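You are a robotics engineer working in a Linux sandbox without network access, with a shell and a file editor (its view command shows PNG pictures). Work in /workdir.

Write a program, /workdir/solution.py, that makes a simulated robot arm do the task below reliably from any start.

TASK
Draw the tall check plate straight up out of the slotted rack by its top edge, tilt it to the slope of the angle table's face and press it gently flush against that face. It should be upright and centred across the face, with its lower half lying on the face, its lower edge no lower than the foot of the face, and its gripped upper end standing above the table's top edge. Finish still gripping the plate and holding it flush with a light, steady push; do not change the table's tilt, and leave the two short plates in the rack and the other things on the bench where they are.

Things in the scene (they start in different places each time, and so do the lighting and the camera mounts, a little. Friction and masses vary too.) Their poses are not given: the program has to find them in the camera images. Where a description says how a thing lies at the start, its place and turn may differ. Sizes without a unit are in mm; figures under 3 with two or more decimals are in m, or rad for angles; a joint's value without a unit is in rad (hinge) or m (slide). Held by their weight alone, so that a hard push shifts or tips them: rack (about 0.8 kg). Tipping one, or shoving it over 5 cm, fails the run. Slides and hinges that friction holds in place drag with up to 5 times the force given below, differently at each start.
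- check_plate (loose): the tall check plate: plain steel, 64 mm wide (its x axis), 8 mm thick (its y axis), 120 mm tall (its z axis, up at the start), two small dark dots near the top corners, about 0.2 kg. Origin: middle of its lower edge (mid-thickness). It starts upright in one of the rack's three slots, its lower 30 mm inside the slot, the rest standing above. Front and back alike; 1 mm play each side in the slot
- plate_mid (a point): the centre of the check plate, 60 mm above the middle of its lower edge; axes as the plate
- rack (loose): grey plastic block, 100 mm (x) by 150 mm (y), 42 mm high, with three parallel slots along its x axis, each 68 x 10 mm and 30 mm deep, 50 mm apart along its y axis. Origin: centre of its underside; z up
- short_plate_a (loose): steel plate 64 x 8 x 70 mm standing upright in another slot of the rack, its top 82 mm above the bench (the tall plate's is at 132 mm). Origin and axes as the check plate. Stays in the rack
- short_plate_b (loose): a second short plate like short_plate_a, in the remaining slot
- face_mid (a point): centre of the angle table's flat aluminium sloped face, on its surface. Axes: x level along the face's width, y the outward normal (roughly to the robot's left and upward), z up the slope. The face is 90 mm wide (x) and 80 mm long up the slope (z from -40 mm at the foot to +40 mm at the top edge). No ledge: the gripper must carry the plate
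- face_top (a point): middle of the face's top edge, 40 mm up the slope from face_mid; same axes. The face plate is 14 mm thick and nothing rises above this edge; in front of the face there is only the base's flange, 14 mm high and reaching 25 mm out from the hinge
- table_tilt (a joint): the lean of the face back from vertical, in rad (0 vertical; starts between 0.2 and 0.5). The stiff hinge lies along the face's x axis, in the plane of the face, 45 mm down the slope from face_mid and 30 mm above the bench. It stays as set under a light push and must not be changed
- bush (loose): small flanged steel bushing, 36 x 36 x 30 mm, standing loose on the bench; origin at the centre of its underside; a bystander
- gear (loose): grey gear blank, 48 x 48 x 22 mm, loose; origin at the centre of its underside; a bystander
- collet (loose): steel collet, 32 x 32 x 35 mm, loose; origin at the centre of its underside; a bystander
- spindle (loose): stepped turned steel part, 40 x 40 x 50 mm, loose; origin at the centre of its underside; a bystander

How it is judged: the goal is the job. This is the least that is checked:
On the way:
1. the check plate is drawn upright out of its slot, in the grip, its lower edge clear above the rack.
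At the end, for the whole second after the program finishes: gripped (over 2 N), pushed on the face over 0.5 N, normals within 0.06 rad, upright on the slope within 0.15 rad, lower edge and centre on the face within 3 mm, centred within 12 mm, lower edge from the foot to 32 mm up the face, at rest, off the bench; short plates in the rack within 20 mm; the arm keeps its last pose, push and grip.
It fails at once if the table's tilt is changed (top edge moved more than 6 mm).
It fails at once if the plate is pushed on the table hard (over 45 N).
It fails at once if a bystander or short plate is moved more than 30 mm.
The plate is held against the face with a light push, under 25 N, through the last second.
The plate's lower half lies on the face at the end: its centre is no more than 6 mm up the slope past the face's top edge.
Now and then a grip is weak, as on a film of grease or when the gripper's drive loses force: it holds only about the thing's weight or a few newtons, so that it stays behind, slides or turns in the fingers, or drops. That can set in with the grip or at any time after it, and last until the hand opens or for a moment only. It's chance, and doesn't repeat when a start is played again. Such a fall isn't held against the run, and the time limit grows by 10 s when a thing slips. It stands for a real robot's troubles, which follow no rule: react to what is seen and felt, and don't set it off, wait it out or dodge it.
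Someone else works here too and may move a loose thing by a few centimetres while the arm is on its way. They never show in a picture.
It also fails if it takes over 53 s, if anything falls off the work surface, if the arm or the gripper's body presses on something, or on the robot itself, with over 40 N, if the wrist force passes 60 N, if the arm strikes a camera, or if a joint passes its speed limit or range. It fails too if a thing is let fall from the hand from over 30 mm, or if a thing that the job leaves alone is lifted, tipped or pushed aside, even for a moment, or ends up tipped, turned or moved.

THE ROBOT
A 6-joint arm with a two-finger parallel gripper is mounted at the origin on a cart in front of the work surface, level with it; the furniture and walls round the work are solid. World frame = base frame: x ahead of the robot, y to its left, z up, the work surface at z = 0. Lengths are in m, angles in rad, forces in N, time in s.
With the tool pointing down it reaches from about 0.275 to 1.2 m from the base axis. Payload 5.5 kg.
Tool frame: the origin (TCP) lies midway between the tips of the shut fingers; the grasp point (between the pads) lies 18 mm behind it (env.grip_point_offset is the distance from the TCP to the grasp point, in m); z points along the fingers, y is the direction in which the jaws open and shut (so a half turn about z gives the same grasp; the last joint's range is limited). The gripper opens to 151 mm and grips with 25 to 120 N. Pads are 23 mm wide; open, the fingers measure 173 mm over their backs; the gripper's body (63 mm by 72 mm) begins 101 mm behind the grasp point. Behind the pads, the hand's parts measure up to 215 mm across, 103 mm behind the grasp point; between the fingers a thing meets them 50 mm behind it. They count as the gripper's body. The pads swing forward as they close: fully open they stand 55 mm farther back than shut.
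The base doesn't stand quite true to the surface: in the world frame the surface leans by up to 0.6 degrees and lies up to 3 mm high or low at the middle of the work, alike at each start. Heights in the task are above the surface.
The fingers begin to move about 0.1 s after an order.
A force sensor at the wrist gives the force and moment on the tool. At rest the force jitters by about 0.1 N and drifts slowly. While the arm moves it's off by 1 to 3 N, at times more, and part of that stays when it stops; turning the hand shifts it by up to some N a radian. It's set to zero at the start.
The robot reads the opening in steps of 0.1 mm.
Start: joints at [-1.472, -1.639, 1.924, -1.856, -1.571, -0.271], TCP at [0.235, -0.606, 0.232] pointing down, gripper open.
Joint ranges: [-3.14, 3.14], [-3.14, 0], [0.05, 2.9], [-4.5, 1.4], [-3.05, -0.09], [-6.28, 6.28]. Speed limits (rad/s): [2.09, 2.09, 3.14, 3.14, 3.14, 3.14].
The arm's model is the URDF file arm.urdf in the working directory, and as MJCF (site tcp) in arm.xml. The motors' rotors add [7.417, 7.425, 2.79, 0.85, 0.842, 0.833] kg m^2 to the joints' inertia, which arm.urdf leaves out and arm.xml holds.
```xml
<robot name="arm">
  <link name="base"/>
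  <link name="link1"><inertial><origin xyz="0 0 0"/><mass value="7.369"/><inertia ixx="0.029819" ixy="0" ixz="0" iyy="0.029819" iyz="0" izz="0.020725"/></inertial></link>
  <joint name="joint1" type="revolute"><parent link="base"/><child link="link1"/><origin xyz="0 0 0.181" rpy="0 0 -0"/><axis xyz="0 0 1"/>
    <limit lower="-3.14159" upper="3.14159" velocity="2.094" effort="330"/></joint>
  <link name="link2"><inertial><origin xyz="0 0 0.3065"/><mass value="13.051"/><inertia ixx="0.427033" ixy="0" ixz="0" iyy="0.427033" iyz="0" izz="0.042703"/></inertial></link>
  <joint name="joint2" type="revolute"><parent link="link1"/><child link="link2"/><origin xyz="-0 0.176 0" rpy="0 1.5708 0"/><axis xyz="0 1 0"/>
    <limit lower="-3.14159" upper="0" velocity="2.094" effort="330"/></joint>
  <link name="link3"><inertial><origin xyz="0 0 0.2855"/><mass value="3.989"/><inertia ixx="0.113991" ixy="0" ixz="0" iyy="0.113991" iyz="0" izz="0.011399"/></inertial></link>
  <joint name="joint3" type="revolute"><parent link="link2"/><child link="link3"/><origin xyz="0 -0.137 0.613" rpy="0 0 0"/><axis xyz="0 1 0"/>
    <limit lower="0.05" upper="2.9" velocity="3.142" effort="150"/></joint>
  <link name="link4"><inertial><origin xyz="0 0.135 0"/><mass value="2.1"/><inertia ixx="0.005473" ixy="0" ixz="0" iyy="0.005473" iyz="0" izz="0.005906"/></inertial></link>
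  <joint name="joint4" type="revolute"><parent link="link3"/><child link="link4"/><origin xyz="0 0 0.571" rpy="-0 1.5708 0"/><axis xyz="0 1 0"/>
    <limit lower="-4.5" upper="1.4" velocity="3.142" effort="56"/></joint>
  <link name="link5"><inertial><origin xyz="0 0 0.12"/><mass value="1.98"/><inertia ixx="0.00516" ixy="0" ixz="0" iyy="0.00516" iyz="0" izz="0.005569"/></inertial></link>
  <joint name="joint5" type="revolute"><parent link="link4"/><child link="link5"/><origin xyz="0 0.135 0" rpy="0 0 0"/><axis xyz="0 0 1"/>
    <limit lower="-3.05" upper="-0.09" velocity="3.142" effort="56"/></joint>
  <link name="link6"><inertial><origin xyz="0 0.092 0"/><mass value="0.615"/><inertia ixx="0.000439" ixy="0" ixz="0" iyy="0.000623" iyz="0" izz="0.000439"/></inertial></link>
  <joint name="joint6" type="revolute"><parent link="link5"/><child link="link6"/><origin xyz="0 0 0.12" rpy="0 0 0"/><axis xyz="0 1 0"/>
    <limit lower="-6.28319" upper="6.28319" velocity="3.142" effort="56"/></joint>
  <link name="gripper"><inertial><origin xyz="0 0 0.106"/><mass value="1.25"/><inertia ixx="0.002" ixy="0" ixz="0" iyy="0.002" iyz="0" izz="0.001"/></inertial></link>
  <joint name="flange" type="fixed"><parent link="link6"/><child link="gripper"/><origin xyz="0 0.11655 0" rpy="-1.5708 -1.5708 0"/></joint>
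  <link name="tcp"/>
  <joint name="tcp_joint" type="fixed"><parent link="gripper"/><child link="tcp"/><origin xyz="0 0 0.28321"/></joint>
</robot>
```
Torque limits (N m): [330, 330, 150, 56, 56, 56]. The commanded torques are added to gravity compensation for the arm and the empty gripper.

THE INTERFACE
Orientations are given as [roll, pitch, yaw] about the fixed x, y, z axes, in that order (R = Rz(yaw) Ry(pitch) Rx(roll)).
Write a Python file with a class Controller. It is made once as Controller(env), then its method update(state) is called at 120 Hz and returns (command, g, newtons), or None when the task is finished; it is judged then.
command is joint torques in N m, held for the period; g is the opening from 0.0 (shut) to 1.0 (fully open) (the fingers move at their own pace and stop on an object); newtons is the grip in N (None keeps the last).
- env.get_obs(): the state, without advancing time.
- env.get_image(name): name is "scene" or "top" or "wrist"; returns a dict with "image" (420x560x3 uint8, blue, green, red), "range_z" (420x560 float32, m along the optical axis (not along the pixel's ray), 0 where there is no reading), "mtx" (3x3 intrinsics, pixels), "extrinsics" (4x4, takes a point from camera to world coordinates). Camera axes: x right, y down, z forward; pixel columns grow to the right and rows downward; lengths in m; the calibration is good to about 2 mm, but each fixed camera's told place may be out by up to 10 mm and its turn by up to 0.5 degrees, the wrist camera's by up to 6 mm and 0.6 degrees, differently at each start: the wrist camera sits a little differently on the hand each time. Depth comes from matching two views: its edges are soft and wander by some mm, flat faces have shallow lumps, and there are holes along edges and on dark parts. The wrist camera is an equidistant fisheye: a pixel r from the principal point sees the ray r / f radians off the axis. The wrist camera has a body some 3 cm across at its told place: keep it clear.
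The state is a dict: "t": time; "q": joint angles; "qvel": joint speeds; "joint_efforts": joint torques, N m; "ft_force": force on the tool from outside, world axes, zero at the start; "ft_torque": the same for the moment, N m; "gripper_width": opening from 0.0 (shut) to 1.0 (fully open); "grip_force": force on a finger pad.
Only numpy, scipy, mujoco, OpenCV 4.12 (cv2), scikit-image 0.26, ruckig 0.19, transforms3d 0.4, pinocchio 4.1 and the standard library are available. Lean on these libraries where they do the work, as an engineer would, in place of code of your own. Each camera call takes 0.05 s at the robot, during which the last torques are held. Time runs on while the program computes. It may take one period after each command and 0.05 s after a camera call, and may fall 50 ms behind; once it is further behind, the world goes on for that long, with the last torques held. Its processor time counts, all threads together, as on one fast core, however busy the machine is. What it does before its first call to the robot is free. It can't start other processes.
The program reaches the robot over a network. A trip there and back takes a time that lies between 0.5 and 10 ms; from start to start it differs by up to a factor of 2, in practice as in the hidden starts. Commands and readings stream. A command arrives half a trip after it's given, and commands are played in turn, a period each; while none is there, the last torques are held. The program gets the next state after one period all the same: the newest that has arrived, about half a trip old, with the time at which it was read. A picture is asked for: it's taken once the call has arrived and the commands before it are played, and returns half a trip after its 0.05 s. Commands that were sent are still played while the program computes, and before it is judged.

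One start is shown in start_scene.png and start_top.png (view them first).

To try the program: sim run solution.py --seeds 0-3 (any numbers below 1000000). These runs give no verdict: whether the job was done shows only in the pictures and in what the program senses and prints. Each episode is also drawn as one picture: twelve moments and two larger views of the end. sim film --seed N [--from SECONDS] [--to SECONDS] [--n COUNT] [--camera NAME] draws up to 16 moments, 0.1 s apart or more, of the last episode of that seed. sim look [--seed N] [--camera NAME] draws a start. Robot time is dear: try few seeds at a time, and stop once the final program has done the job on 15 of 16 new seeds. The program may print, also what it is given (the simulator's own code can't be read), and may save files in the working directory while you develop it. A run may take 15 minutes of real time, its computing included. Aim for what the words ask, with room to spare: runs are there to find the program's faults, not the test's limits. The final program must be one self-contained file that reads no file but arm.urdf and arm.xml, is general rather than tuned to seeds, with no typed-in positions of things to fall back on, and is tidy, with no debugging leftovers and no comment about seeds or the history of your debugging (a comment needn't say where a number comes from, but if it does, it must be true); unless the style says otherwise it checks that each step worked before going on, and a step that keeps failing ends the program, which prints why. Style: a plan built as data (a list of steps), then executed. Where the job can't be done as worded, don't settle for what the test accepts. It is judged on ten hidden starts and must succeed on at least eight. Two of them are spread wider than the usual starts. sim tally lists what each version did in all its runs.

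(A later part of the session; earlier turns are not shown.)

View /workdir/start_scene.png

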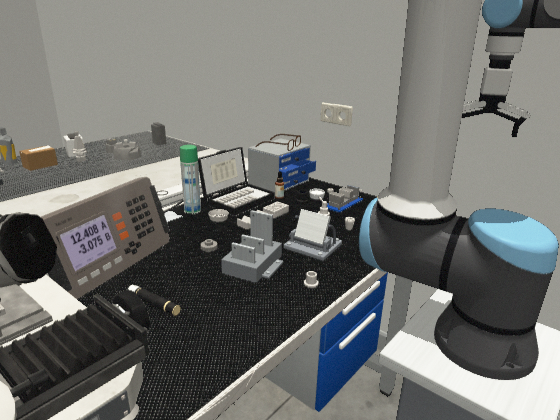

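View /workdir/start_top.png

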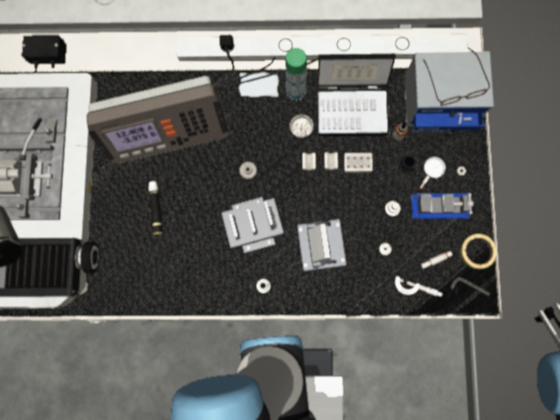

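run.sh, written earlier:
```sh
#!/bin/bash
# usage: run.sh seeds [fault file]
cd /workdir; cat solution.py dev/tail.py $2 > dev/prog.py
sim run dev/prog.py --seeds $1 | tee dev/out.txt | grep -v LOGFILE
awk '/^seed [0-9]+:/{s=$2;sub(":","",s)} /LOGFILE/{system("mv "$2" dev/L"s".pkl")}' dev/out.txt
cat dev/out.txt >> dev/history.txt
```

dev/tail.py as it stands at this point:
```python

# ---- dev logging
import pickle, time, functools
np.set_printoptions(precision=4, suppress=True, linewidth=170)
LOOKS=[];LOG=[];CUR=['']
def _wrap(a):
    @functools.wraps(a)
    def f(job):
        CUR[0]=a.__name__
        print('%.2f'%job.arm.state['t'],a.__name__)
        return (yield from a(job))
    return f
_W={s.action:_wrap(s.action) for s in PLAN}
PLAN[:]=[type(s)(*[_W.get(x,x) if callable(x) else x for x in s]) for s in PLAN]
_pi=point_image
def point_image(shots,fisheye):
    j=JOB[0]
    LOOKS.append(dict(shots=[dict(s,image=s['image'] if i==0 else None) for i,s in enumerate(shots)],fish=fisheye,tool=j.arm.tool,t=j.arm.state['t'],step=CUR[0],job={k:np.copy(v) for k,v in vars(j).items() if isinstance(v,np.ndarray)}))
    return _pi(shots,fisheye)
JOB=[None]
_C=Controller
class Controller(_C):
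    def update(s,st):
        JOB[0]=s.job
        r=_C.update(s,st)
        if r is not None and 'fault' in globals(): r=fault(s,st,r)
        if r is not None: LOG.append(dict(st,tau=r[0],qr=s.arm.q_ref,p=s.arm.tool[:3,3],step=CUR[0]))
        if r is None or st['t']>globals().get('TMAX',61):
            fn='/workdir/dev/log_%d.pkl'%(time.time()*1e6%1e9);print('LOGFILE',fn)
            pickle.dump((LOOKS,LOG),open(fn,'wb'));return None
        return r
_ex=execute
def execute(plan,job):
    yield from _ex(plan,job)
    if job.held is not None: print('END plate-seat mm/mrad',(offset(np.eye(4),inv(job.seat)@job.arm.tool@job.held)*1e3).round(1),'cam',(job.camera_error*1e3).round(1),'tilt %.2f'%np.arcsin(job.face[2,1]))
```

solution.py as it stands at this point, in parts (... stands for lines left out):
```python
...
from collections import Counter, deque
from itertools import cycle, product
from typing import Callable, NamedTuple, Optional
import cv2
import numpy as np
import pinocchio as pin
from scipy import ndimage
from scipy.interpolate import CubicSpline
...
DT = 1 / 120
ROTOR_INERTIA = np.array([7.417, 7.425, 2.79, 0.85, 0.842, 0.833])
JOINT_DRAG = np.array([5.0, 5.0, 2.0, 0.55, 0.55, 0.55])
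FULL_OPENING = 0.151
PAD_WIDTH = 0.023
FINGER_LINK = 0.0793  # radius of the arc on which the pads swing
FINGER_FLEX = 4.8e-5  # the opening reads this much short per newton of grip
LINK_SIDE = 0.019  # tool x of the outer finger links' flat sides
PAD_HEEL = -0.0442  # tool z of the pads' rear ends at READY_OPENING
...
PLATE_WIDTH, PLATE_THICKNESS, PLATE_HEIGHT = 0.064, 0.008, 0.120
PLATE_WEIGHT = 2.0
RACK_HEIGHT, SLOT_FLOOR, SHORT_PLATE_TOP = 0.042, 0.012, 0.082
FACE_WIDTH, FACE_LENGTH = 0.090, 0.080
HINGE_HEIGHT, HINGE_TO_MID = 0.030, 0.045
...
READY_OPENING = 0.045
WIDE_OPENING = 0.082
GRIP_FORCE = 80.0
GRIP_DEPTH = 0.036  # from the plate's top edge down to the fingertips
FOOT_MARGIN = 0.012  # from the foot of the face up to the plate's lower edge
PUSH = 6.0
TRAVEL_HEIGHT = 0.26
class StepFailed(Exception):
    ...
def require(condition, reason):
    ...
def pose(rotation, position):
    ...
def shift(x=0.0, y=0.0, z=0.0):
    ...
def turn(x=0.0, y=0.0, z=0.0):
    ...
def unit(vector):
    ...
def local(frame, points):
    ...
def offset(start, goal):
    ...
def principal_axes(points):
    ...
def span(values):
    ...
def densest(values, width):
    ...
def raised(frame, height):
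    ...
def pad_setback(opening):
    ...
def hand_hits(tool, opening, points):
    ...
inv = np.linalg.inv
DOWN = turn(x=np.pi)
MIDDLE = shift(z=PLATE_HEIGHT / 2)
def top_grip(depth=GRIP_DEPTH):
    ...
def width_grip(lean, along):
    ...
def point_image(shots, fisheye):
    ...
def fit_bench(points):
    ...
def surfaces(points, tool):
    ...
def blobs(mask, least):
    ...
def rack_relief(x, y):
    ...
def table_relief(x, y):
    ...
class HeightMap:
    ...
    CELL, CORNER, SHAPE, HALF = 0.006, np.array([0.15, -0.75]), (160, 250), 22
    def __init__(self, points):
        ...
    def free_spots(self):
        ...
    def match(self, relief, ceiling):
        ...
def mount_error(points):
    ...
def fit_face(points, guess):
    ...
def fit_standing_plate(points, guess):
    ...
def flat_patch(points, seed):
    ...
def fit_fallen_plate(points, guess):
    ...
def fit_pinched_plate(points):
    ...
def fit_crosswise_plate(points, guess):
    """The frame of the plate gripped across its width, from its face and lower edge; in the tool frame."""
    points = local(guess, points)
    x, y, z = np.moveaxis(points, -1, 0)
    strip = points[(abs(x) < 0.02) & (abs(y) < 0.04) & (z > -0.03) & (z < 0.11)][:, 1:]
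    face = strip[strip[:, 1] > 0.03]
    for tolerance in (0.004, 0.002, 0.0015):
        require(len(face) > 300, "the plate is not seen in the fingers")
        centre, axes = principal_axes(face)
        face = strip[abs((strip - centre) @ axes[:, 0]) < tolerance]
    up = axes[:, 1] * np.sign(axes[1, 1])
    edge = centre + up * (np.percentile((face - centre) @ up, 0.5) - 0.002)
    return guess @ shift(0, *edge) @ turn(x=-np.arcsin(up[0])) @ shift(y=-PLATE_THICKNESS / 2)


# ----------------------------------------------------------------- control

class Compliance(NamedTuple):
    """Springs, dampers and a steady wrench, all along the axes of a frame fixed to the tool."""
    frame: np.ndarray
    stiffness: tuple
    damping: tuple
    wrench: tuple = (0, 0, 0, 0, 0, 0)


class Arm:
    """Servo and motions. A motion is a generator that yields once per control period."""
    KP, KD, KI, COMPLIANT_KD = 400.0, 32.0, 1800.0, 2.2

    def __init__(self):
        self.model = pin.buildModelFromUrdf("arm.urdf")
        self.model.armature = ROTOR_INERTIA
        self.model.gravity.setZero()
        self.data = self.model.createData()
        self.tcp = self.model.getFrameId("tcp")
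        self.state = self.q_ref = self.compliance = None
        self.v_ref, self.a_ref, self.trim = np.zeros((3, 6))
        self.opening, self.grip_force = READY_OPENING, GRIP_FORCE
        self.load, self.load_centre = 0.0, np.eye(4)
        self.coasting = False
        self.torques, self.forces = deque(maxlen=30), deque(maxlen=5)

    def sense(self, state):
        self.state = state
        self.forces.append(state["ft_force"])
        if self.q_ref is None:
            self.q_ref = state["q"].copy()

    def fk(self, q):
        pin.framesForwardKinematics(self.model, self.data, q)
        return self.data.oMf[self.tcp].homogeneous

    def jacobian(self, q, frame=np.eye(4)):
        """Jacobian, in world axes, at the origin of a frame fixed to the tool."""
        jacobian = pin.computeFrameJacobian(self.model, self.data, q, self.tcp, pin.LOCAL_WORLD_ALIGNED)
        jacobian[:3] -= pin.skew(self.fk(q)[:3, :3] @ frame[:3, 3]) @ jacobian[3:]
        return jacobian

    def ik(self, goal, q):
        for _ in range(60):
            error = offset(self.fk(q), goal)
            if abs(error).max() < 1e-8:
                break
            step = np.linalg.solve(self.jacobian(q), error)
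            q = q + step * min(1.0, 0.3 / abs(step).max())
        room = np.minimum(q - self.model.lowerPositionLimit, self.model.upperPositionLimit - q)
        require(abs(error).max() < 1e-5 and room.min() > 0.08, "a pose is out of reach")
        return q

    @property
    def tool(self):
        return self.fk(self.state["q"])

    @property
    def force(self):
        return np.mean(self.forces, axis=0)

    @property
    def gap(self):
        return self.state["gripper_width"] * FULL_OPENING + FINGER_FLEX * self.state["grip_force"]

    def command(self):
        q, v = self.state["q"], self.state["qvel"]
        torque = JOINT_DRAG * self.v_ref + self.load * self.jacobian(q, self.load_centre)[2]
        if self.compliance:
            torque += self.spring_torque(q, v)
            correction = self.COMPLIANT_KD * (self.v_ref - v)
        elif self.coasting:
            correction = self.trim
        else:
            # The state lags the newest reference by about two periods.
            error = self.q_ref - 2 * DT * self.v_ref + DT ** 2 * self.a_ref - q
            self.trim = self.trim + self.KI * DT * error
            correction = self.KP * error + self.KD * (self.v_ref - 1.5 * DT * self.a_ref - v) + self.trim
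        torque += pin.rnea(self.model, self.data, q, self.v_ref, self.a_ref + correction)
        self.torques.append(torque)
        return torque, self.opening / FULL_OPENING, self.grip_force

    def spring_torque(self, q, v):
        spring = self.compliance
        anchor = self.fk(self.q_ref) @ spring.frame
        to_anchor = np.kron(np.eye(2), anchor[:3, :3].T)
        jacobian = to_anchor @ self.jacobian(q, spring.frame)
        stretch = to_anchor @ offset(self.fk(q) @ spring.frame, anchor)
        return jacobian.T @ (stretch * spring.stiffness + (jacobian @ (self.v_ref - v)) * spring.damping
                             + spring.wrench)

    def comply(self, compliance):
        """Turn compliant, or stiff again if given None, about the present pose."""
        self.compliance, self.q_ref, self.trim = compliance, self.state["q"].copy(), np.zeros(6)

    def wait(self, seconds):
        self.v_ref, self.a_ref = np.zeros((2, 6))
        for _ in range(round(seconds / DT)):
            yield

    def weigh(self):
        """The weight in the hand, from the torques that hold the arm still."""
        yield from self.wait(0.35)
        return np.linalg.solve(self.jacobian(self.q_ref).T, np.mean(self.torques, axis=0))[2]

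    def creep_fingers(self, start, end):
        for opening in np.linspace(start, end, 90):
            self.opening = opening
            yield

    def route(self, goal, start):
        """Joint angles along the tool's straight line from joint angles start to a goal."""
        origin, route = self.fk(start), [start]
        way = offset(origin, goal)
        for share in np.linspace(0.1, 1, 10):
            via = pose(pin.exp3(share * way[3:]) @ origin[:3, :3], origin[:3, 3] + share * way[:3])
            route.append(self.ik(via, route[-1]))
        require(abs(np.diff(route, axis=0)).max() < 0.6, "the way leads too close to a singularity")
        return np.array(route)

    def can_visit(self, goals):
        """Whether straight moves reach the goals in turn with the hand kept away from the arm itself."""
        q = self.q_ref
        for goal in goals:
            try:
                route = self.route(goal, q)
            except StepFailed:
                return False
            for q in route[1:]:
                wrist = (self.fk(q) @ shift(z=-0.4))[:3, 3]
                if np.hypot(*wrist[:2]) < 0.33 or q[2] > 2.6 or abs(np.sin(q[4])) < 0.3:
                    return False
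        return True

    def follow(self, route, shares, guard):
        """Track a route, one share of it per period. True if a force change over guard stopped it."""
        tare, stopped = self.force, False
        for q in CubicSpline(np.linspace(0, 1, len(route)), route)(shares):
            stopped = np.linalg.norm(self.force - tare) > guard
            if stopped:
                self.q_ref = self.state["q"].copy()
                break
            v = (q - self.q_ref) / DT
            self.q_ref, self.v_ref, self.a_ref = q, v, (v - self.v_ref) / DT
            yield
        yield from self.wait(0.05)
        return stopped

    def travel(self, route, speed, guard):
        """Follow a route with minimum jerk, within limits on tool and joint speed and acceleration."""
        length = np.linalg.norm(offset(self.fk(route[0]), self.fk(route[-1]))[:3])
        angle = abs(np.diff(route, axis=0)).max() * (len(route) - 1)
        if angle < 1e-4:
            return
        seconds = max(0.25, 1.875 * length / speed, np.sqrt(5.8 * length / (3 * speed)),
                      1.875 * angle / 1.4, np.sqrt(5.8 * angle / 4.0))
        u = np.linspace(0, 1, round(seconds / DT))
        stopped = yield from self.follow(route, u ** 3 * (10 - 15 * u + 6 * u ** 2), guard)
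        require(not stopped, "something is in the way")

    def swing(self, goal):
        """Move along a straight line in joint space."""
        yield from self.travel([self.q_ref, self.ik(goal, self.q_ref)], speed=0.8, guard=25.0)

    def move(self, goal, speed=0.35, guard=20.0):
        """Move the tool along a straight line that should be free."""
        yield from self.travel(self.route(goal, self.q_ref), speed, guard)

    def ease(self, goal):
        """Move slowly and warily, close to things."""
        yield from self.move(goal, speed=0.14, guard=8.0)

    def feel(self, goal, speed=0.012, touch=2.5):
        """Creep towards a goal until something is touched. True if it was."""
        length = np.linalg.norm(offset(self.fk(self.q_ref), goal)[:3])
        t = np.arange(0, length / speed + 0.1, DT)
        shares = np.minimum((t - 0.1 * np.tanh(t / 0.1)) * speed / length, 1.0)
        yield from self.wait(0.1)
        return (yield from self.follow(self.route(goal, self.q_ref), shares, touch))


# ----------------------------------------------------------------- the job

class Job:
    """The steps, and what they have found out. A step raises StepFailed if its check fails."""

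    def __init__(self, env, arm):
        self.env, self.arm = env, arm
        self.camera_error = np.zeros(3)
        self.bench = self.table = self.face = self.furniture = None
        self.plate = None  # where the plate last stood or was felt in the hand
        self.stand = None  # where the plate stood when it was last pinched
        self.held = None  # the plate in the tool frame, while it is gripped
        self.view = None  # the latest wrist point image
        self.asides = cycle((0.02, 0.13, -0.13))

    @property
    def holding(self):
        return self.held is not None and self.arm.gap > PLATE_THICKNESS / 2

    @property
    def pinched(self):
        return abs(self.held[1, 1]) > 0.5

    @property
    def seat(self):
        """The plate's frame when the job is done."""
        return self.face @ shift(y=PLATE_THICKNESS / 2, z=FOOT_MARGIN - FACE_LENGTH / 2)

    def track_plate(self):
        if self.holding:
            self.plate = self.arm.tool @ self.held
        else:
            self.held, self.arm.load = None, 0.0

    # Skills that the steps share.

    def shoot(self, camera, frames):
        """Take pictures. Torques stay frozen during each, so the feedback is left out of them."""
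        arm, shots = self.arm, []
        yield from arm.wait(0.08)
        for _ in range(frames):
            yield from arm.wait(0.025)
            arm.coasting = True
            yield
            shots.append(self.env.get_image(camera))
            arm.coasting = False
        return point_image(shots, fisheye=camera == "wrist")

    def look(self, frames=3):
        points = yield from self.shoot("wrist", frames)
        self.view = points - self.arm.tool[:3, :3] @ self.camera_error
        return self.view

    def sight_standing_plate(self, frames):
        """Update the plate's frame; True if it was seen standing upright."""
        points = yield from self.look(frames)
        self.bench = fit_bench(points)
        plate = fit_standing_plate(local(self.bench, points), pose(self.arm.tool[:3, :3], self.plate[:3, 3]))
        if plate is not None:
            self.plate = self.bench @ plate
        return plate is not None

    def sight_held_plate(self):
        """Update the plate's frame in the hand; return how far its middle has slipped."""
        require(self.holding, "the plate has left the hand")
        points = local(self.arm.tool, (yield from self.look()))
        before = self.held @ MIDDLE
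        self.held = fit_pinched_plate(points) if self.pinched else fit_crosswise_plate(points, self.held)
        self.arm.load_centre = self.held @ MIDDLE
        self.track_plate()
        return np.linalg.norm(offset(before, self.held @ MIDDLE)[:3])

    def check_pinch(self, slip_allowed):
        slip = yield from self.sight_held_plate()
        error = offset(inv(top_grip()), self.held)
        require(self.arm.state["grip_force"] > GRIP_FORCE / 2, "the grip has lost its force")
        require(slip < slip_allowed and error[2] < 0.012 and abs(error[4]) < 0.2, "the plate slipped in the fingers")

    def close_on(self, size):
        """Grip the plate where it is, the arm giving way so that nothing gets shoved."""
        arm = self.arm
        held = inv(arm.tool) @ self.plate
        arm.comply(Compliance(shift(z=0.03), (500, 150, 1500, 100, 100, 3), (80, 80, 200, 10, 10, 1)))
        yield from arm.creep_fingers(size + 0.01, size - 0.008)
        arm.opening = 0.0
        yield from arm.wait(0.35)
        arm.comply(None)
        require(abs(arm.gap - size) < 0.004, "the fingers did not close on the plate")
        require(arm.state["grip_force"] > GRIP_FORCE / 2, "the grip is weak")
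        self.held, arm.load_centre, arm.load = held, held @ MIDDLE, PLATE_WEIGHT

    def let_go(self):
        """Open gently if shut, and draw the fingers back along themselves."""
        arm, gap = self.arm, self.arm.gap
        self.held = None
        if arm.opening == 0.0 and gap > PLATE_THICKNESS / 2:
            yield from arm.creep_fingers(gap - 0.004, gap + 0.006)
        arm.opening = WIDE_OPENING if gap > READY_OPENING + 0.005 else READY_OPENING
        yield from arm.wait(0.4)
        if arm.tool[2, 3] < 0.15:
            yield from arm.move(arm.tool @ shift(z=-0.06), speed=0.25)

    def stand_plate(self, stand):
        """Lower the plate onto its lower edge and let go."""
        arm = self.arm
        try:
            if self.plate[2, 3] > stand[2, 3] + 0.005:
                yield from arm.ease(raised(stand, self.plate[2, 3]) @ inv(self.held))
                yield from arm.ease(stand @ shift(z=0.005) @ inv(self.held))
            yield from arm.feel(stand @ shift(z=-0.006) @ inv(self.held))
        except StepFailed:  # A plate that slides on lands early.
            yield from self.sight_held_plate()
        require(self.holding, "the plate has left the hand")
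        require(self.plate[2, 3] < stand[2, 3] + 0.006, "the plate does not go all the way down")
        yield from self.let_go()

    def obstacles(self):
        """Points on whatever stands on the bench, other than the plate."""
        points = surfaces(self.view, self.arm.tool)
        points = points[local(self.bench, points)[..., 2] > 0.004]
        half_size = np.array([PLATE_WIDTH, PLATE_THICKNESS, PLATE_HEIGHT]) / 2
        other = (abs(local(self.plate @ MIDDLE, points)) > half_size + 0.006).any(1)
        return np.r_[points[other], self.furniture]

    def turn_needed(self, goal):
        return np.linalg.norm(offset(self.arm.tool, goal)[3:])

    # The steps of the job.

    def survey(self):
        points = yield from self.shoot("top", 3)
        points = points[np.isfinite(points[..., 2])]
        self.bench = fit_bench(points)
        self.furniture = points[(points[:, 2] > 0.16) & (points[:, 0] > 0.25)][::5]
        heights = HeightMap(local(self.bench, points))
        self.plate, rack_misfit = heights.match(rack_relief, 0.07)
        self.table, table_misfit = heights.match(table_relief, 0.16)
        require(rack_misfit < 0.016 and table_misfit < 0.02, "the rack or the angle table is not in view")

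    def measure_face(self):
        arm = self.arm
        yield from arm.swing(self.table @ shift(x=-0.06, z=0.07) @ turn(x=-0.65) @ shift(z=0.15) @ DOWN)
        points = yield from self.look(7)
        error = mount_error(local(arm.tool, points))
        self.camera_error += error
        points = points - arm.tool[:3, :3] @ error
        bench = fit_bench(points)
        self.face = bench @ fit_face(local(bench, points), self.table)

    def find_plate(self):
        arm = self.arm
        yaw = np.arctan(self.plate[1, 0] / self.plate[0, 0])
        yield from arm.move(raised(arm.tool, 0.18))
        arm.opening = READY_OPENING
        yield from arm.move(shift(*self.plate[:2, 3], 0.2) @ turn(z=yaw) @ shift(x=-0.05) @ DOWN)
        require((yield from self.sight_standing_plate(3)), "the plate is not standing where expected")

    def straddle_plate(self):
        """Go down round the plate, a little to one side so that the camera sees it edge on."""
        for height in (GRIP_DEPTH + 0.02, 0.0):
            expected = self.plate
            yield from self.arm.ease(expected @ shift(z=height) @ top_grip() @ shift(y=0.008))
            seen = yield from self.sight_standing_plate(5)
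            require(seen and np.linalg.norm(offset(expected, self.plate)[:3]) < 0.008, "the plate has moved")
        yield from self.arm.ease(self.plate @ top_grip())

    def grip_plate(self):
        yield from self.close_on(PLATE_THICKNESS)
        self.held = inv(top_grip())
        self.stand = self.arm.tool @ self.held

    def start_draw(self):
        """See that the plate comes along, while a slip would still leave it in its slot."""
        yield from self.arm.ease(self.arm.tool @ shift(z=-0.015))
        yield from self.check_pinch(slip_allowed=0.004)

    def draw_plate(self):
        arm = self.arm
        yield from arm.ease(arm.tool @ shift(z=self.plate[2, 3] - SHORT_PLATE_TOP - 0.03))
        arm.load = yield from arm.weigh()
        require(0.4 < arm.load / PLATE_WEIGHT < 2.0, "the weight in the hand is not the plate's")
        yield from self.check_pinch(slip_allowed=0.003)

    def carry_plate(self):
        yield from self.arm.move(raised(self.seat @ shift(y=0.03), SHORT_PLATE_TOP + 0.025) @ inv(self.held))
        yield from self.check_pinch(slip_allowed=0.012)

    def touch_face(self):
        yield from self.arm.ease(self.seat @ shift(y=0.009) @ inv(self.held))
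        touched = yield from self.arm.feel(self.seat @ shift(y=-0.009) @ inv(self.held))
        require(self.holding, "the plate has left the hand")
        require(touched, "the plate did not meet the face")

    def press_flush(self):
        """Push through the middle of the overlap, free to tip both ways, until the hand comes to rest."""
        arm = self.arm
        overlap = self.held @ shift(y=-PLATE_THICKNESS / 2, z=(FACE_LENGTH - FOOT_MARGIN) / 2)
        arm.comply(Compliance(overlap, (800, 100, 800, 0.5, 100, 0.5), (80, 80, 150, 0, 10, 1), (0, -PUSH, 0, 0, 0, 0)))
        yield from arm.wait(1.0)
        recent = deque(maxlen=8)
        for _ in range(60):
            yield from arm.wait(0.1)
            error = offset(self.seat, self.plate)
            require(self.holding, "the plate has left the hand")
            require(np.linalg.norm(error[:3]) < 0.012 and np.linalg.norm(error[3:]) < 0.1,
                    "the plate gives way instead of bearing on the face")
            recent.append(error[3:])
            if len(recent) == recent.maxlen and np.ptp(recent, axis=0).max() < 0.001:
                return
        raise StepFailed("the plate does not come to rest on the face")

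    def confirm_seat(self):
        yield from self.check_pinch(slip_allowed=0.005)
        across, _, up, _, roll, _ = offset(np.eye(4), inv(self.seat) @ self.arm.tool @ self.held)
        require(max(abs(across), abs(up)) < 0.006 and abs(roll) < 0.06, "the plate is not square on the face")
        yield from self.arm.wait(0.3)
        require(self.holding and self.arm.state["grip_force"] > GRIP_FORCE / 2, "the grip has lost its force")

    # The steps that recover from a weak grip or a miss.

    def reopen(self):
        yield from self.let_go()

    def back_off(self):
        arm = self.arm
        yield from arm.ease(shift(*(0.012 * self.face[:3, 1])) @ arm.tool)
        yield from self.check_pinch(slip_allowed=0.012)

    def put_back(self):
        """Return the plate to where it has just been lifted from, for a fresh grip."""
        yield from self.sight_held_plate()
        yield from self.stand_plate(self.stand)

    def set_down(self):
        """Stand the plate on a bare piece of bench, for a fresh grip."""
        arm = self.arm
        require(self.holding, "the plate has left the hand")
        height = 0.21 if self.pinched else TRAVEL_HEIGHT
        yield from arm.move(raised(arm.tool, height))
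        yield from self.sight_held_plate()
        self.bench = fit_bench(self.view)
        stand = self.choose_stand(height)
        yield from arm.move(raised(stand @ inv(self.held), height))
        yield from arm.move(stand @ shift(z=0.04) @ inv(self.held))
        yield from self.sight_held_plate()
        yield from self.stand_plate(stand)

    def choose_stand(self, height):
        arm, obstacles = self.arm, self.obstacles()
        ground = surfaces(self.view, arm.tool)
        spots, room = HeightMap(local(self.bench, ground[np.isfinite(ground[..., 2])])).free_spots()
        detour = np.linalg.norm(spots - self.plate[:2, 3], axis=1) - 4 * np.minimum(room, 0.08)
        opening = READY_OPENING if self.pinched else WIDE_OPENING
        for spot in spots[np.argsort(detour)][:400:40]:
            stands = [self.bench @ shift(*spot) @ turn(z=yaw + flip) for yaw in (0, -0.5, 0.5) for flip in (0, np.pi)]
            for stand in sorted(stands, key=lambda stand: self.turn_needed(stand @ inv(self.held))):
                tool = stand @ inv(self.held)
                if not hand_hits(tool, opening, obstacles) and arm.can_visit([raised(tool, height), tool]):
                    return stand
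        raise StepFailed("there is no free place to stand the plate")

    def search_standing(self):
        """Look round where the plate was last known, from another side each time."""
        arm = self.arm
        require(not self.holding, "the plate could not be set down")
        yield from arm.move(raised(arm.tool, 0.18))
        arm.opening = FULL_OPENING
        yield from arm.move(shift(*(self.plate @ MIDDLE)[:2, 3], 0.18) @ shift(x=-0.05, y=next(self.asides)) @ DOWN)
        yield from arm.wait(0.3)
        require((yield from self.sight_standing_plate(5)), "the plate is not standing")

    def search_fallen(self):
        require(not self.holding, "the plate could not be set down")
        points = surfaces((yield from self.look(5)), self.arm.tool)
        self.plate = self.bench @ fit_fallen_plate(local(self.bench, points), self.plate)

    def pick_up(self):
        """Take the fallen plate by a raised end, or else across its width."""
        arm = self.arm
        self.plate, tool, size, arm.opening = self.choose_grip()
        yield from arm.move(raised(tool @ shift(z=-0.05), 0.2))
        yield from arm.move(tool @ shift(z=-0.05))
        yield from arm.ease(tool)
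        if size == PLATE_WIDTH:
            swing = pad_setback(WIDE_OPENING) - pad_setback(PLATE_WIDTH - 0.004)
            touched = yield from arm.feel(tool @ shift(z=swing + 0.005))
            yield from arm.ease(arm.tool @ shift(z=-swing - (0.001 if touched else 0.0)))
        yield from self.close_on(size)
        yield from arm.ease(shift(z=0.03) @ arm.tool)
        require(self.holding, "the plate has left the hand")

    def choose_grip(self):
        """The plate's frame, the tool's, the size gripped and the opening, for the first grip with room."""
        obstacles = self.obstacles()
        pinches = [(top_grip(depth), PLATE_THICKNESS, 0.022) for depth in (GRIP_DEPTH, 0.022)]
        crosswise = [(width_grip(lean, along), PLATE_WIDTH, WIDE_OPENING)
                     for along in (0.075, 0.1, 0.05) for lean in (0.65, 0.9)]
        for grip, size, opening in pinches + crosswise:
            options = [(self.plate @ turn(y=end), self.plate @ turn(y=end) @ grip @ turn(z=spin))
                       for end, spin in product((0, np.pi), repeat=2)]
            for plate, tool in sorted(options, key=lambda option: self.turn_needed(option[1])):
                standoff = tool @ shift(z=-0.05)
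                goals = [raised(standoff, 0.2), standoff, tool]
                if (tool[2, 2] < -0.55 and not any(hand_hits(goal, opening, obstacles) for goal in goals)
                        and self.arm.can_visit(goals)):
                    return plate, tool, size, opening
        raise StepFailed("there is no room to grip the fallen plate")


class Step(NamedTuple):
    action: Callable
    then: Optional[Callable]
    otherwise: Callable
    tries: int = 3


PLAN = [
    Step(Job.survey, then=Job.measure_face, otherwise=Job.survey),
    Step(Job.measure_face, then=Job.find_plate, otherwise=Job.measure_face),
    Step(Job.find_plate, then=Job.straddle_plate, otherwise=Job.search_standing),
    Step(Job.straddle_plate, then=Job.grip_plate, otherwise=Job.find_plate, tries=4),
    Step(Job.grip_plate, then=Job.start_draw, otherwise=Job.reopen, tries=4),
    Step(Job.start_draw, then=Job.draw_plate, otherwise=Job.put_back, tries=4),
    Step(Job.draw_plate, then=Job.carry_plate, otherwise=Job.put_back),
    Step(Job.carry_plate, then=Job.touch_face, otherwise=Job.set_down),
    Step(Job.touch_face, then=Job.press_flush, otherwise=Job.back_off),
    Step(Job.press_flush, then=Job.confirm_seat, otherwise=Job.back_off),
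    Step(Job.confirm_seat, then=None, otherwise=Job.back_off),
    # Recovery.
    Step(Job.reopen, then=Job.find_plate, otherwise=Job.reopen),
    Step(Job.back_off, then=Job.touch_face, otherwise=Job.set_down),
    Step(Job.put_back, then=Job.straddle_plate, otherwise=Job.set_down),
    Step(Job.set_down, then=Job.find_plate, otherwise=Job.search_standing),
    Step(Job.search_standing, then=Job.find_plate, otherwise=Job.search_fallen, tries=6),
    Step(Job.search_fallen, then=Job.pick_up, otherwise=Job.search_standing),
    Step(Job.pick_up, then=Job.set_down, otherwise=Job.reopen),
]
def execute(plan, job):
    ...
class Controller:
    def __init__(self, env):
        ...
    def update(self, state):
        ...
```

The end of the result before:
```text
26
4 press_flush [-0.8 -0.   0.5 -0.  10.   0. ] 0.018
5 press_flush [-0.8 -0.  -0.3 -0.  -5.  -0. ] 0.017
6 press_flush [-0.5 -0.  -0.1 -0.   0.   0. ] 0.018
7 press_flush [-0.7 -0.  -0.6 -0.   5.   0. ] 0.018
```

```bash
cd /workdir; cat > dev/ed.py <<'E'
s=open('/workdir/solution.py').read()
def rep(a,b):
    global s
    assert s.count(a)==1,(s.count(a),a)
    s=s.replace(a,b);open('/workdir/solution.py','w').write(s)
def between(a,b,new):
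    global s
    i=s.index(a);j=s.index(b,i);s=s[:i]+new+s[j:];open('/workdir/solution.py','w').write(s)
E
PYTHONPATH=dev python - <<'E'
from ed import *
rep('''    @property
    def holding(self):
        return self.held is not None and self.arm.gap > PLATE_THICKNESS / 2

''','')
rep("        self.held = None  # the plate in the tool frame, while it is gripped\n","        self.held = None  # the plate in the tool frame\n        self.holding = False\n")
rep("            self.held, self.arm.load = None, 0.0\n","            self.arm.load = 0.0\n")
rep("    def track_plate(self):\n","    def track_plate(self):\n        self.holding = self.holding and self.arm.gap > PLATE_THICKNESS / 2\n")
rep("        self.held = None\n","        self.holding = False\n")
rep("held @ MIDDLE, PLATE_WEIGHT\n","held @ MIDDLE, PLATE_WEIGHT\n        self.holding = True\n")
E
sed -i "s/        print('%.2f'%job.arm.state\['t'\],a.__name__)/        print('%.1f'%job.arm.state['t'],a.__name__,end='; ')/" dev/tail.py
dev/run.sh 8-15
```

```text
seed 8: stopped at 19.48 s: the program stopped with an error, or used up its computing time (19.48 s, 0.12 s of it while the program computed)
  peaks (forces smoothed over 0.04 s; joint_speed as a share of its limit): {'wrist_N': 6.24, 'joint_speed': 0.67}
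  printed:
    Traceback (most recent call last):
      File "/workdir/dev/prog.py", line 940, in update
        pickle.dump((LOOKS,LOG),open(fn,'wb'));return None
        ~~~~~~~~~~~^^^^^^^^^^^^^^^^^^^^^^^^^^^
    OSError: [Errno 27] File too large
    0.0 survey; 0.3 measure_face; 3.0 find_plate; 5.3 straddle_plate; 8.9 grip_plate; 10.0 start_draw; 10.8 draw_plate; 12.7 carry_plate; 14.8 touch_face; 16.9 press_flush; 18.9 confirm_seat; Done: the plate is held flush on the face.
    END plate-seat mm/mrad [ 0.1 -1.1 -0.3 -7.2  0.1  6.2] cam [-0.2 -2.3 -0.5] tilt 0.24
seed 9: stopped at 19.03 s: the program stopped with an error, or used up its computing time (19.03 s, 0.12 s of it while the program computed)
  peaks (forces smoothed over 0.04 s; joint_speed as a share of its limit): {'wrist_N': 6.0, 'joint_speed': 0.67}
  printed:
    Traceback (most recent call last):
      File "/workdir/dev/prog.py", line 940, in update
        pickle.dump((LOOKS,LOG),open(fn,'wb'));return None
        ~~~~~~~~~~~^^^^^^^^^^^^^^^^^^^^^^^^^^^
    OSError: [Errno 27] File too large
    0.0 survey; 0.3 measure_face; 3.0 find_plate; 4.5 straddle_plate; 7.9 grip_plate; 9.0 start_draw; 9.8 draw_plate; 11.7 carry_plate; 13.6 touch_face; 15.8 press_flush; 18.4 confirm_seat; Done: the plate is held flush on the face.
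    END plate-seat mm/mrad [  0.3  -3.1  -0.1 -17.2  -5.1  -3.1] cam [ 1.7  2.5 -2. ] tilt 0.44
seed 10: stopped at 20.48 s: the program stopped with an error, or used up its computing time (20.48 s, 0.12 s of it while the program computed)
  peaks (forces smoothed over 0.04 s; joint_speed as a share of its limit): {'wrist_N': 6.22, 'joint_speed': 0.67}
  printed:
    Traceback (most recent call last):
      File "/workdir/dev/prog.py", line 940, in update
        pickle.dump((LOOKS,LOG),open(fn,'wb'));return None
        ~~~~~~~~~~~^^^^^^^^^^^^^^^^^^^^^^^^^^^
    OSError: [Errno 27] File too large
    0.0 survey; 0.3 measure_face; 3.4 find_plate; 4.9 straddle_plate; 8.5 grip_plate; 9.6 start_draw; 10.4 draw_plate; 12.3 carry_plate; 14.1 touch_face; 16.2 press_flush; 19.8 confirm_seat; Done: the plate is held flush on the face.
    END plate-seat mm/mrad [  0.2  -2.8  -0.2 -24.2  -5.2  -4.2] cam [-2.2 -4.7  2.6] tilt 0.31
seed 11: stopped at 19.23 s: the program stopped with an error, or used up its computing time (19.23 s, 0.13 s of it while the program computed)
  peaks (forces smoothed over 0.04 s; joint_speed as a share of its limit): {'wrist_N': 6.11, 'joint_speed': 0.67}
  printed:
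    Traceback (most recent call last):
      File "/workdir/dev/prog.py", line 940, in update
        pickle.dump((LOOKS,LOG),open(fn,'wb'));return None
        ~~~~~~~~~~~^^^^^^^^^^^^^^^^^^^^^^^^^^^
    OSError: [Errno 27] File too large
    0.0 survey; 0.3 measure_face; 3.5 find_plate; 5.0 straddle_plate; 8.6 grip_plate; 9.7 start_draw; 10.5 draw_plate; 12.3 carry_plate; 14.4 touch_face; 16.6 press_flush; 18.6 confirm_seat; Done: the plate is held flush on the face.
    END plate-seat mm/mrad [ 0.3 -1.1 -0.5 -3.7 -5.2 -4.9] cam [-3.4  1.8  1.6] tilt 0.36
seed 12: stopped at 35.68 s: the program stopped with an error, or used up its computing time (35.68 s, 0.13 s of it while the program computed)
  peaks (forces smoothed over 0.04 s; joint_speed as a share of its limit): {'wrist_N': 6.19, 'joint_speed': 0.67}
  printed:
    Traceback (most recent call last):
      File "/workdir/dev/prog.py", line 940, in update
        pickle.dump((LOOKS,LOG),open(fn,'wb'));return None
        ~~~~~~~~~~~^^^^^^^^^^^^^^^^^^^^^^^^^^^
    OSError: [Errno 27] File too large
    0.0 survey; 0.3 measure_face; 3.1 find_plate; 4.8 straddle_plate; 8.2 grip_plate; grip_plate failed at 9.3 s: the grip is weak.
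    9.3 reopen; 11.2 find_plate; 12.5 straddle_plate; 15.8 grip_plate; grip_plate failed at 16.9 s: the grip is weak.
    16.9 reopen; 18.8 find_plate; 20.1 straddle_plate; 23.5 grip_plate; 24.6 start_draw; 25.4 draw_plate; 27.3 carry_plate; 29.3 touch_face; 31.4 press_flush; 35.0 confirm_seat; Done: the plate is held flush on the face.
    END plate-seat mm/mrad [  0.2  -4.   -0.1 -27.    0.   -3.2] cam [ 3.9 -1.3 -4. ] tilt 0.50
seed 13: stopped at 20.73 s: the program stopped with an error, or used up its computing time (20.73 s, 0.12 s of it while the program computed)
  peaks (forces smoothed over 0.04 s; joint_speed as a share of its limit): {'wrist_N': 5.79, 'joint_speed': 0.67}
  printed:
    Traceback (most recent call last):
      File "/workdir/dev/prog.py", line 940, in update
        pickle.dump((LOOKS,LOG),open(fn,'wb'));return None
        ~~~~~~~~~~~^^^^^^^^^^^^^^^^^^^^^^^^^^^
    OSError: [Errno 27] File too large
    0.0 survey; 0.3 measure_face; 3.2 find_plate; 5.4 straddle_plate; 8.8 grip_plate; 9.9 start_draw; 10.7 draw_plate; 12.5 carry_plate; 14.9 touch_face; 17.1 press_flush; 20.1 confirm_seat; Done: the plate is held flush on the face.
    END plate-seat mm/mrad [  0.2  -3.5  -0.2 -17.2  -0.   -3.1] cam [ 1.9  3.  -3.2] tilt 0.50
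seed 14: stopped at 19.67 s: the program stopped with an error, or used up its computing time (19.67 s, 0.12 s of it while the program computed)
  peaks (forces smoothed over 0.04 s; joint_speed as a share of its limit): {'wrist_N': 6.07, 'joint_speed': 0.67}
  printed:
    Traceback (most recent call last):
      File "/workdir/dev/prog.py", line 940, in update
        pickle.dump((LOOKS,LOG),open(fn,'wb'));return None
        ~~~~~~~~~~~^^^^^^^^^^^^^^^^^^^^^^^^^^^
    OSError: [Errno 27] File too large
    0.0 survey; 0.3 measure_face; 3.3 find_plate; 4.7 straddle_plate; 8.4 grip_plate; 9.5 start_draw; 10.3 draw_plate; 12.2 carry_plate; 13.4 touch_face; 15.6 press_flush; 19.0 confirm_seat; Done: the plate is held flush on the face.
    END plate-seat mm/mrad [  0.4  -4.1  -0.1 -22.   -5.    5.6] cam [-0.6  0.4 -1.8] tilt 0.38
seed 15: stopped at 20.10 s: the program stopped with an error, or used up its computing time (20.1 s, 0.13 s of it while the program computed)
  peaks (forces smoothed over 0.04 s; joint_speed as a share of its limit): {'wrist_N': 6.22, 'joint_speed': 0.67}
  printed:
    Traceback (most recent call last):
      File "/workdir/dev/prog.py", line 940, in update
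        pickle.dump((LOOKS,LOG),open(fn,'wb'));return None
        ~~~~~~~~~~~^^^^^^^^^^^^^^^^^^^^^^^^^^^
    OSError: [Errno 27] File too large
    0.0 survey; 0.3 measure_face; 3.1 find_plate; 4.7 straddle_plate; 8.4 grip_plate; 9.5 start_draw; 10.3 draw_plate; 12.1 carry_plate; 14.3 touch_face; 16.4 press_flush; 19.5 confirm_seat; Done: the plate is held flush on the face.
    END plate-seat mm/mrad [  0.   -2.   -0.2 -20.3   0.    7. ] cam [ 2.5 -6.1 -3.7] tilt 0.35
seed 8 drawn, picture: /workdir/pics/film_22_8.png
seed 9 drawn, picture: /workdir/pics/film_22_9.png
seed 10 drawn, picture: /workdir/pics/film_22_10.png
seed 11 drawn, picture: /workdir/pics/film_22_11.png
seed 12 drawn, picture: /workdir/pics/film_22_12.png
seed 13 drawn, picture: /workdir/pics/film_22_13.png
seed 14 drawn, picture: /workdir/pics/film_22_14.png
seed 15 drawn, picture: /workdir/pics/film_22_15.png
8 run
```

```bash
cd /workdir; rm -f dev/log_*.pkl dev/L{8,9,10,11,12,13,14,15}.pkl; python - <<'E'
s=open('dev/tail.py').read()
s=s.replace("shots=[dict(s,image=s['image'] if i==0 else None) for i,s in enumerate(shots)]","shots=shots")
s=s.replace("            pickle.dump((LOOKS,LOG)","""            for l in LOOKS:
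                D=np.sort([x['range_z'] for x in l['shots']],axis=0);c=(D>0).sum(0);z=np.take_along_axis(D,(len(D)-1-c//2)[None],0)[0];z[2*c<len(D)]=0
                l['shots']=[dict(l['shots'][-1],range_z=z)]
            LOOKS[:]=LOOKS[:2]+LOOKS[2:][-14:]
            pickle.dump((LOOKS,LOG)""")
open('dev/tail.py','w').write(s)
E
ls -la dev/*.pkl | head -20; cat dev/tail.py | tail -22; sim tally | tail -30
```

View /workdir/pics/film_22_12.png

```text
-rw-r--r-- 1 agent agent 25752927 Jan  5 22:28 dev/L0.pkl
-rw-r--r-- 1 agent agent 25817819 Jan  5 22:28 dev/L1.pkl
-rw-r--r-- 1 agent agent 25754256 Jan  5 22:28 dev/L2.pkl
-rw-r--r-- 1 agent agent 25743330 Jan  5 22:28 dev/L3.pkl
-rw-r--r-- 1 agent agent 49799175 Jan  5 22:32 dev/L4.pkl
-rw-r--r-- 1 agent agent 49772106 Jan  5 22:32 dev/L5.pkl
-rw-r--r-- 1 agent agent 49924515 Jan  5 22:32 dev/L6.pkl
-rw-r--r-- 1 agent agent 49853154 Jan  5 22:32 dev/L7.pkl
-rw-r--r-- 1 agent agent 22907577 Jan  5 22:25 dev/e1_0.pkl
-rw-r--r-- 1 agent agent 22932821 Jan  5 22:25 dev/e1_1.pkl
-rw-r--r-- 1 agent agent  4941014 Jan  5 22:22 dev/s0.pkl
-rw-r--r-- 1 agent agent  4941014 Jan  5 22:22 dev/s1.pkl
-rw-r--r-- 1 agent agent  4941014 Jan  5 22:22 dev/s2.pkl
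-rw-r--r-- 1 agent agent  4941014 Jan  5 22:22 dev/s3.pkl
    LOOKS.append(dict(shots=shots,fish=fisheye,tool=j.arm.tool,t=j.arm.state['t'],step=CUR[0],job={k:np.copy(v) for k,v in vars(j).items() if isinstance(v,np.ndarray)}))
    return _pi(shots,fisheye)
JOB=[None]
_C=Controller
class Controller(_C):
    def update(s,st):
        JOB[0]=s.job
        r=_C.update(s,st)
        if r is not None and 'fault' in globals(): r=fault(s,st,r)
        if r is not None: LOG.append(dict(st,tau=r[0],qr=s.arm.q_ref,p=s.arm.tool[:3,3],step=CUR[0]))
        if r is None or st['t']>globals().get('TMAX',61):
            fn='/workdir/dev/log_%d.pkl'%(time.time()*1e6%1e9);print('LOGFILE',fn)
            for l in LOOKS:
                D=np.sort([x['range_z'] for x in l['shots']],axis=0);c=(D>0).sum(0);z=np.take_along_axis(D,(len(D)-1-c//2)[None],0)[0];z[2*c<len(D)]=0
                l['shots']=[dict(l['shots'][-1],range_z=z)]
            LOOKS[:]=LOOKS[:2]+LOOKS[2:][-14:]
            pickle.dump((LOOKS,LOG),open(fn,'wb'));return None
        return r
_ex=execute
def execute(plan,job):
    yield from _ex(plan,job)
    if job.held is not None: print('END plate-seat mm/mrad',(offset(np.eye(4),inv(job.seat)@job.arm.tool@job.held)*1e3).round(1),'cam',(job.camera_error*1e3).round(1),'tilt %.2f'%np.arcsin(job.face[2,1]))
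version 1, dev/cap.py: 4 runs, on seeds 0-3; peak wrist force 0 N, highest fall 0 mm, largest shift of a thing to be left alone 0 mm
version 2, dev/e1.py: 2 runs, on seeds 0-1; peak wrist force 4 N, highest fall 0 mm, largest shift of a thing to be left alone 0 mm
version 3, dev/prog.py: 4 runs, on seeds 0-3; peak wrist force 8 N, highest fall 0 mm, largest shift of a thing to be left alone 0 mm
version 4, dev/prog.py: 4 runs, on seeds 4-7; peak wrist force 6 N, highest fall 0 mm, largest shift of a thing to be left alone 0 mm
version 5, dev/prog.py: 8 runs, on seeds 8-15; peak wrist force 6 N, highest fall 0 mm, largest shift of a thing to be left alone 0 mm
The program as it stands hasn't run.
```

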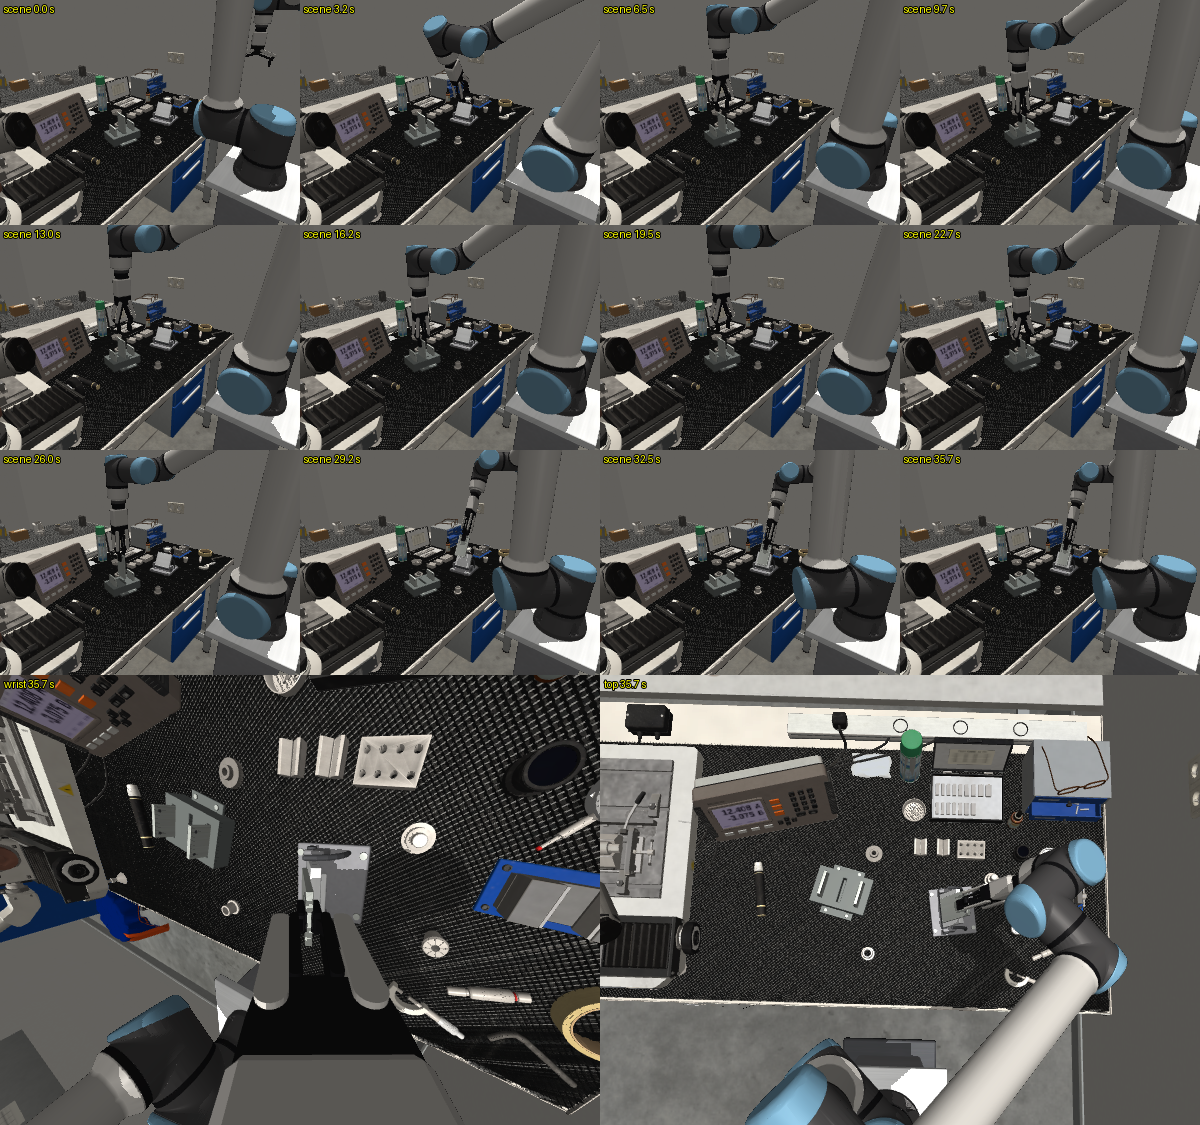

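```bash
cd /workdir; PYTHONPATH=dev python - <<'E'
from ed import *
rep("Step(Job.reopen, then=Job.find_plate,","Step(Job.reopen, then=Job.straddle_plate,")
rep("    Step(Job.pick_up, then=Job.set_down, otherwise=Job.reopen),\n","    Step(Job.pick_up, then=Job.set_down, otherwise=Job.leave_plate),\n    Step(Job.leave_plate, then=Job.search_standing, otherwise=Job.leave_plate),\n")
rep('''    def choose_grip(self):''','''    def leave_plate(self):
        yield from self.let_go()

    def choose_grip(self):''')
E
cat > dev/mkf.sh <<'E'
#!/bin/bash
# seeds step delay duration gap_mm
cat > /workdir/dev/fault.py <<F
_T=[]
def fault(s,st,r):
    if CUR[0]=='$2' and not _T:_T.append(st['t'])
    if _T and $3<=st['t']-_T[0]<$3+$4: return r[0],$5/151,r[2]
    return r
F
/workdir/dev/run.sh $1 dev/fault.py
E
chmod +x dev/mkf.sh; dev/mkf.sh 16-17 carry_plate 0.8 0.4 10; dev/mkf.sh 18 start_draw 0 0.4 9;  dev/mkf.sh 19 carry_plate 0.3 0.09 9
```

```text
seed 16: stopped at 53.00 s: out of time (53.0 s, 0.18 s of it while the program computed)
  peaks (forces smoothed over 0.04 s; joint_speed as a share of its limit): {'wrist_N': 6.39, 'joint_speed': 0.68}
  printed:
    0.0 survey; 0.3 measure_face; 3.3 find_plate; 4.9 straddle_plate; 8.3 grip_plate; 9.4 start_draw; 10.2 draw_plate; 12.1 carry_plate; carry_plate failed at 13.6 s: the plate has left the hand.
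    13.6 set_down; set_down failed at 13.6 s: the plate has left the hand.
    13.6 search_standing; search_standing failed at 15.3 s: the plate is not standing.
    15.3 search_fallen; 15.8 pick_up; pick_up failed at 22.0 s: something is in the way.
    22.0 leave_plate; 23.1 search_standing; search_standing failed at 28.1 s: the plate is not standing.
    28.1 search_fallen; 28.6 pick_up; 37.0 set_down; 46.5 find_plate; 49.3 straddle_plate; 52.7 grip_plate; 
seed 17: stopped at 53.00 s: out of time (53.0 s, 0.34 s of it while the program computed)
  peaks (forces smoothed over 0.04 s; joint_speed as a share of its limit): {'wrist_N': 32.74, 'joint_speed': 0.67}
  printed:
    0.0 survey; 0.3 measure_face; 3.2 find_plate; 4.6 straddle_plate; 8.1 grip_plate; 9.2 start_draw; 10.0 draw_plate; 11.9 carry_plate; carry_plate failed at 13.5 s: the plate has left the hand.
    13.5 set_down; set_down failed at 13.5 s: the plate has left the hand.
    13.5 search_standing; search_standing failed at 15.0 s: the plate is not standing.
    15.0 search_fallen; 15.5 pick_up; pick_up failed at 20.7 s: something is in the way.
    20.7 leave_plate; 21.8 search_standing; search_standing failed at 27.2 s: the plate is not standing.
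    27.2 search_fallen; 27.7 pick_up; pick_up failed at 30.6 s: something is in the way.
    30.6 leave_plate; 31.8 search_standing; search_standing failed at 35.6 s: the plate is not standing.
    35.6 search_fallen; 36.1 pick_up; 43.5 set_down; 52.7 find_plate; 
seed 16 drawn, picture: /workdir/pics/film_24_16.png
seed 17 drawn, picture: /workdir/pics/film_24_17.png
2 run
seed 18: stopped at 38.94 s: the program stopped with an error, or used up its computing time (38.94 s, 0.11 s of it while the program computed)
  peaks (forces smoothed over 0.04 s; joint_speed as a share of its limit): {'wrist_N': 9.28, 'joint_speed': 0.67}
  printed:
    Traceback (most recent call last):
      File "/workdir/dev/prog.py", line 948, in update
        pickle.dump((LOOKS,LOG),open(fn,'wb'));return None
        ~~~~~~~~~~~^^^^^^^^^^^^^^^^^^^^^^^^^^^
    OSError: [Errno 27] File too large
    0.0 survey; 0.3 measure_face; 3.0 find_plate; 4.8 straddle_plate; 8.2 grip_plate; 9.3 start_draw; start_draw failed at 10.1 s: the plate slipped in the fingers.
    10.1 put_back; 12.7 straddle_plate; 15.6 grip_plate; grip_plate failed at 16.7 s: the grip is weak.
    16.7 reopen; 18.6 straddle_plate; 21.3 grip_plate; grip_plate failed at 22.4 s: the grip is weak.
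    22.4 reopen; 24.2 straddle_plate; 27.0 grip_plate; 28.1 start_draw; 28.9 draw_plate; 30.7 carry_plate; 33.1 touch_face; 35.4 press_flush; 38.3 confirm_seat; Done: the plate is held flush on the face.
    END plate-seat mm/mrad [  0.   -4.2  -0.1 -16.7  -0.1  -0.6] cam [-1.2  0.5 -4.4] tilt 0.39
seed 18 drawn, picture: /workdir/pics/film_25_18.png
1 run
seed 19: stopped at 35.25 s: the program stopped with an error, or used up its computing time (35.25 s, 0.12 s of it while the program computed)
  peaks (forces smoothed over 0.04 s; joint_speed as a share of its limit): {'wrist_N': 6.39, 'joint_speed': 0.67}
  printed:
    Traceback (most recent call last):
      File "/workdir/dev/prog.py", line 948, in update
        pickle.dump((LOOKS,LOG),open(fn,'wb'));return None
        ~~~~~~~~~~~^^^^^^^^^^^^^^^^^^^^^^^^^^^
    OSError: [Errno 27] File too large
    0.0 survey; 0.3 measure_face; 3.4 find_plate; 4.8 straddle_plate; 8.2 grip_plate; 9.3 start_draw; 10.1 draw_plate; 12.0 carry_plate; carry_plate failed at 13.3 s: the plate slipped in the fingers.
    13.3 set_down; 19.6 find_plate; 20.8 straddle_plate; 24.3 grip_plate; 25.4 start_draw; 26.2 draw_plate; 28.3 carry_plate; 29.6 touch_face; 31.7 press_flush; 34.6 confirm_seat; Done: the plate is held flush on the face.
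    END plate-seat mm/mrad [ -0.5  -1.9  -0.  -11.2   4.8   2.2] cam [-0.1 -3.6 -0.6] tilt 0.23
seed 19 drawn, picture: /workdir/pics/film_26_19.png
1 run
```

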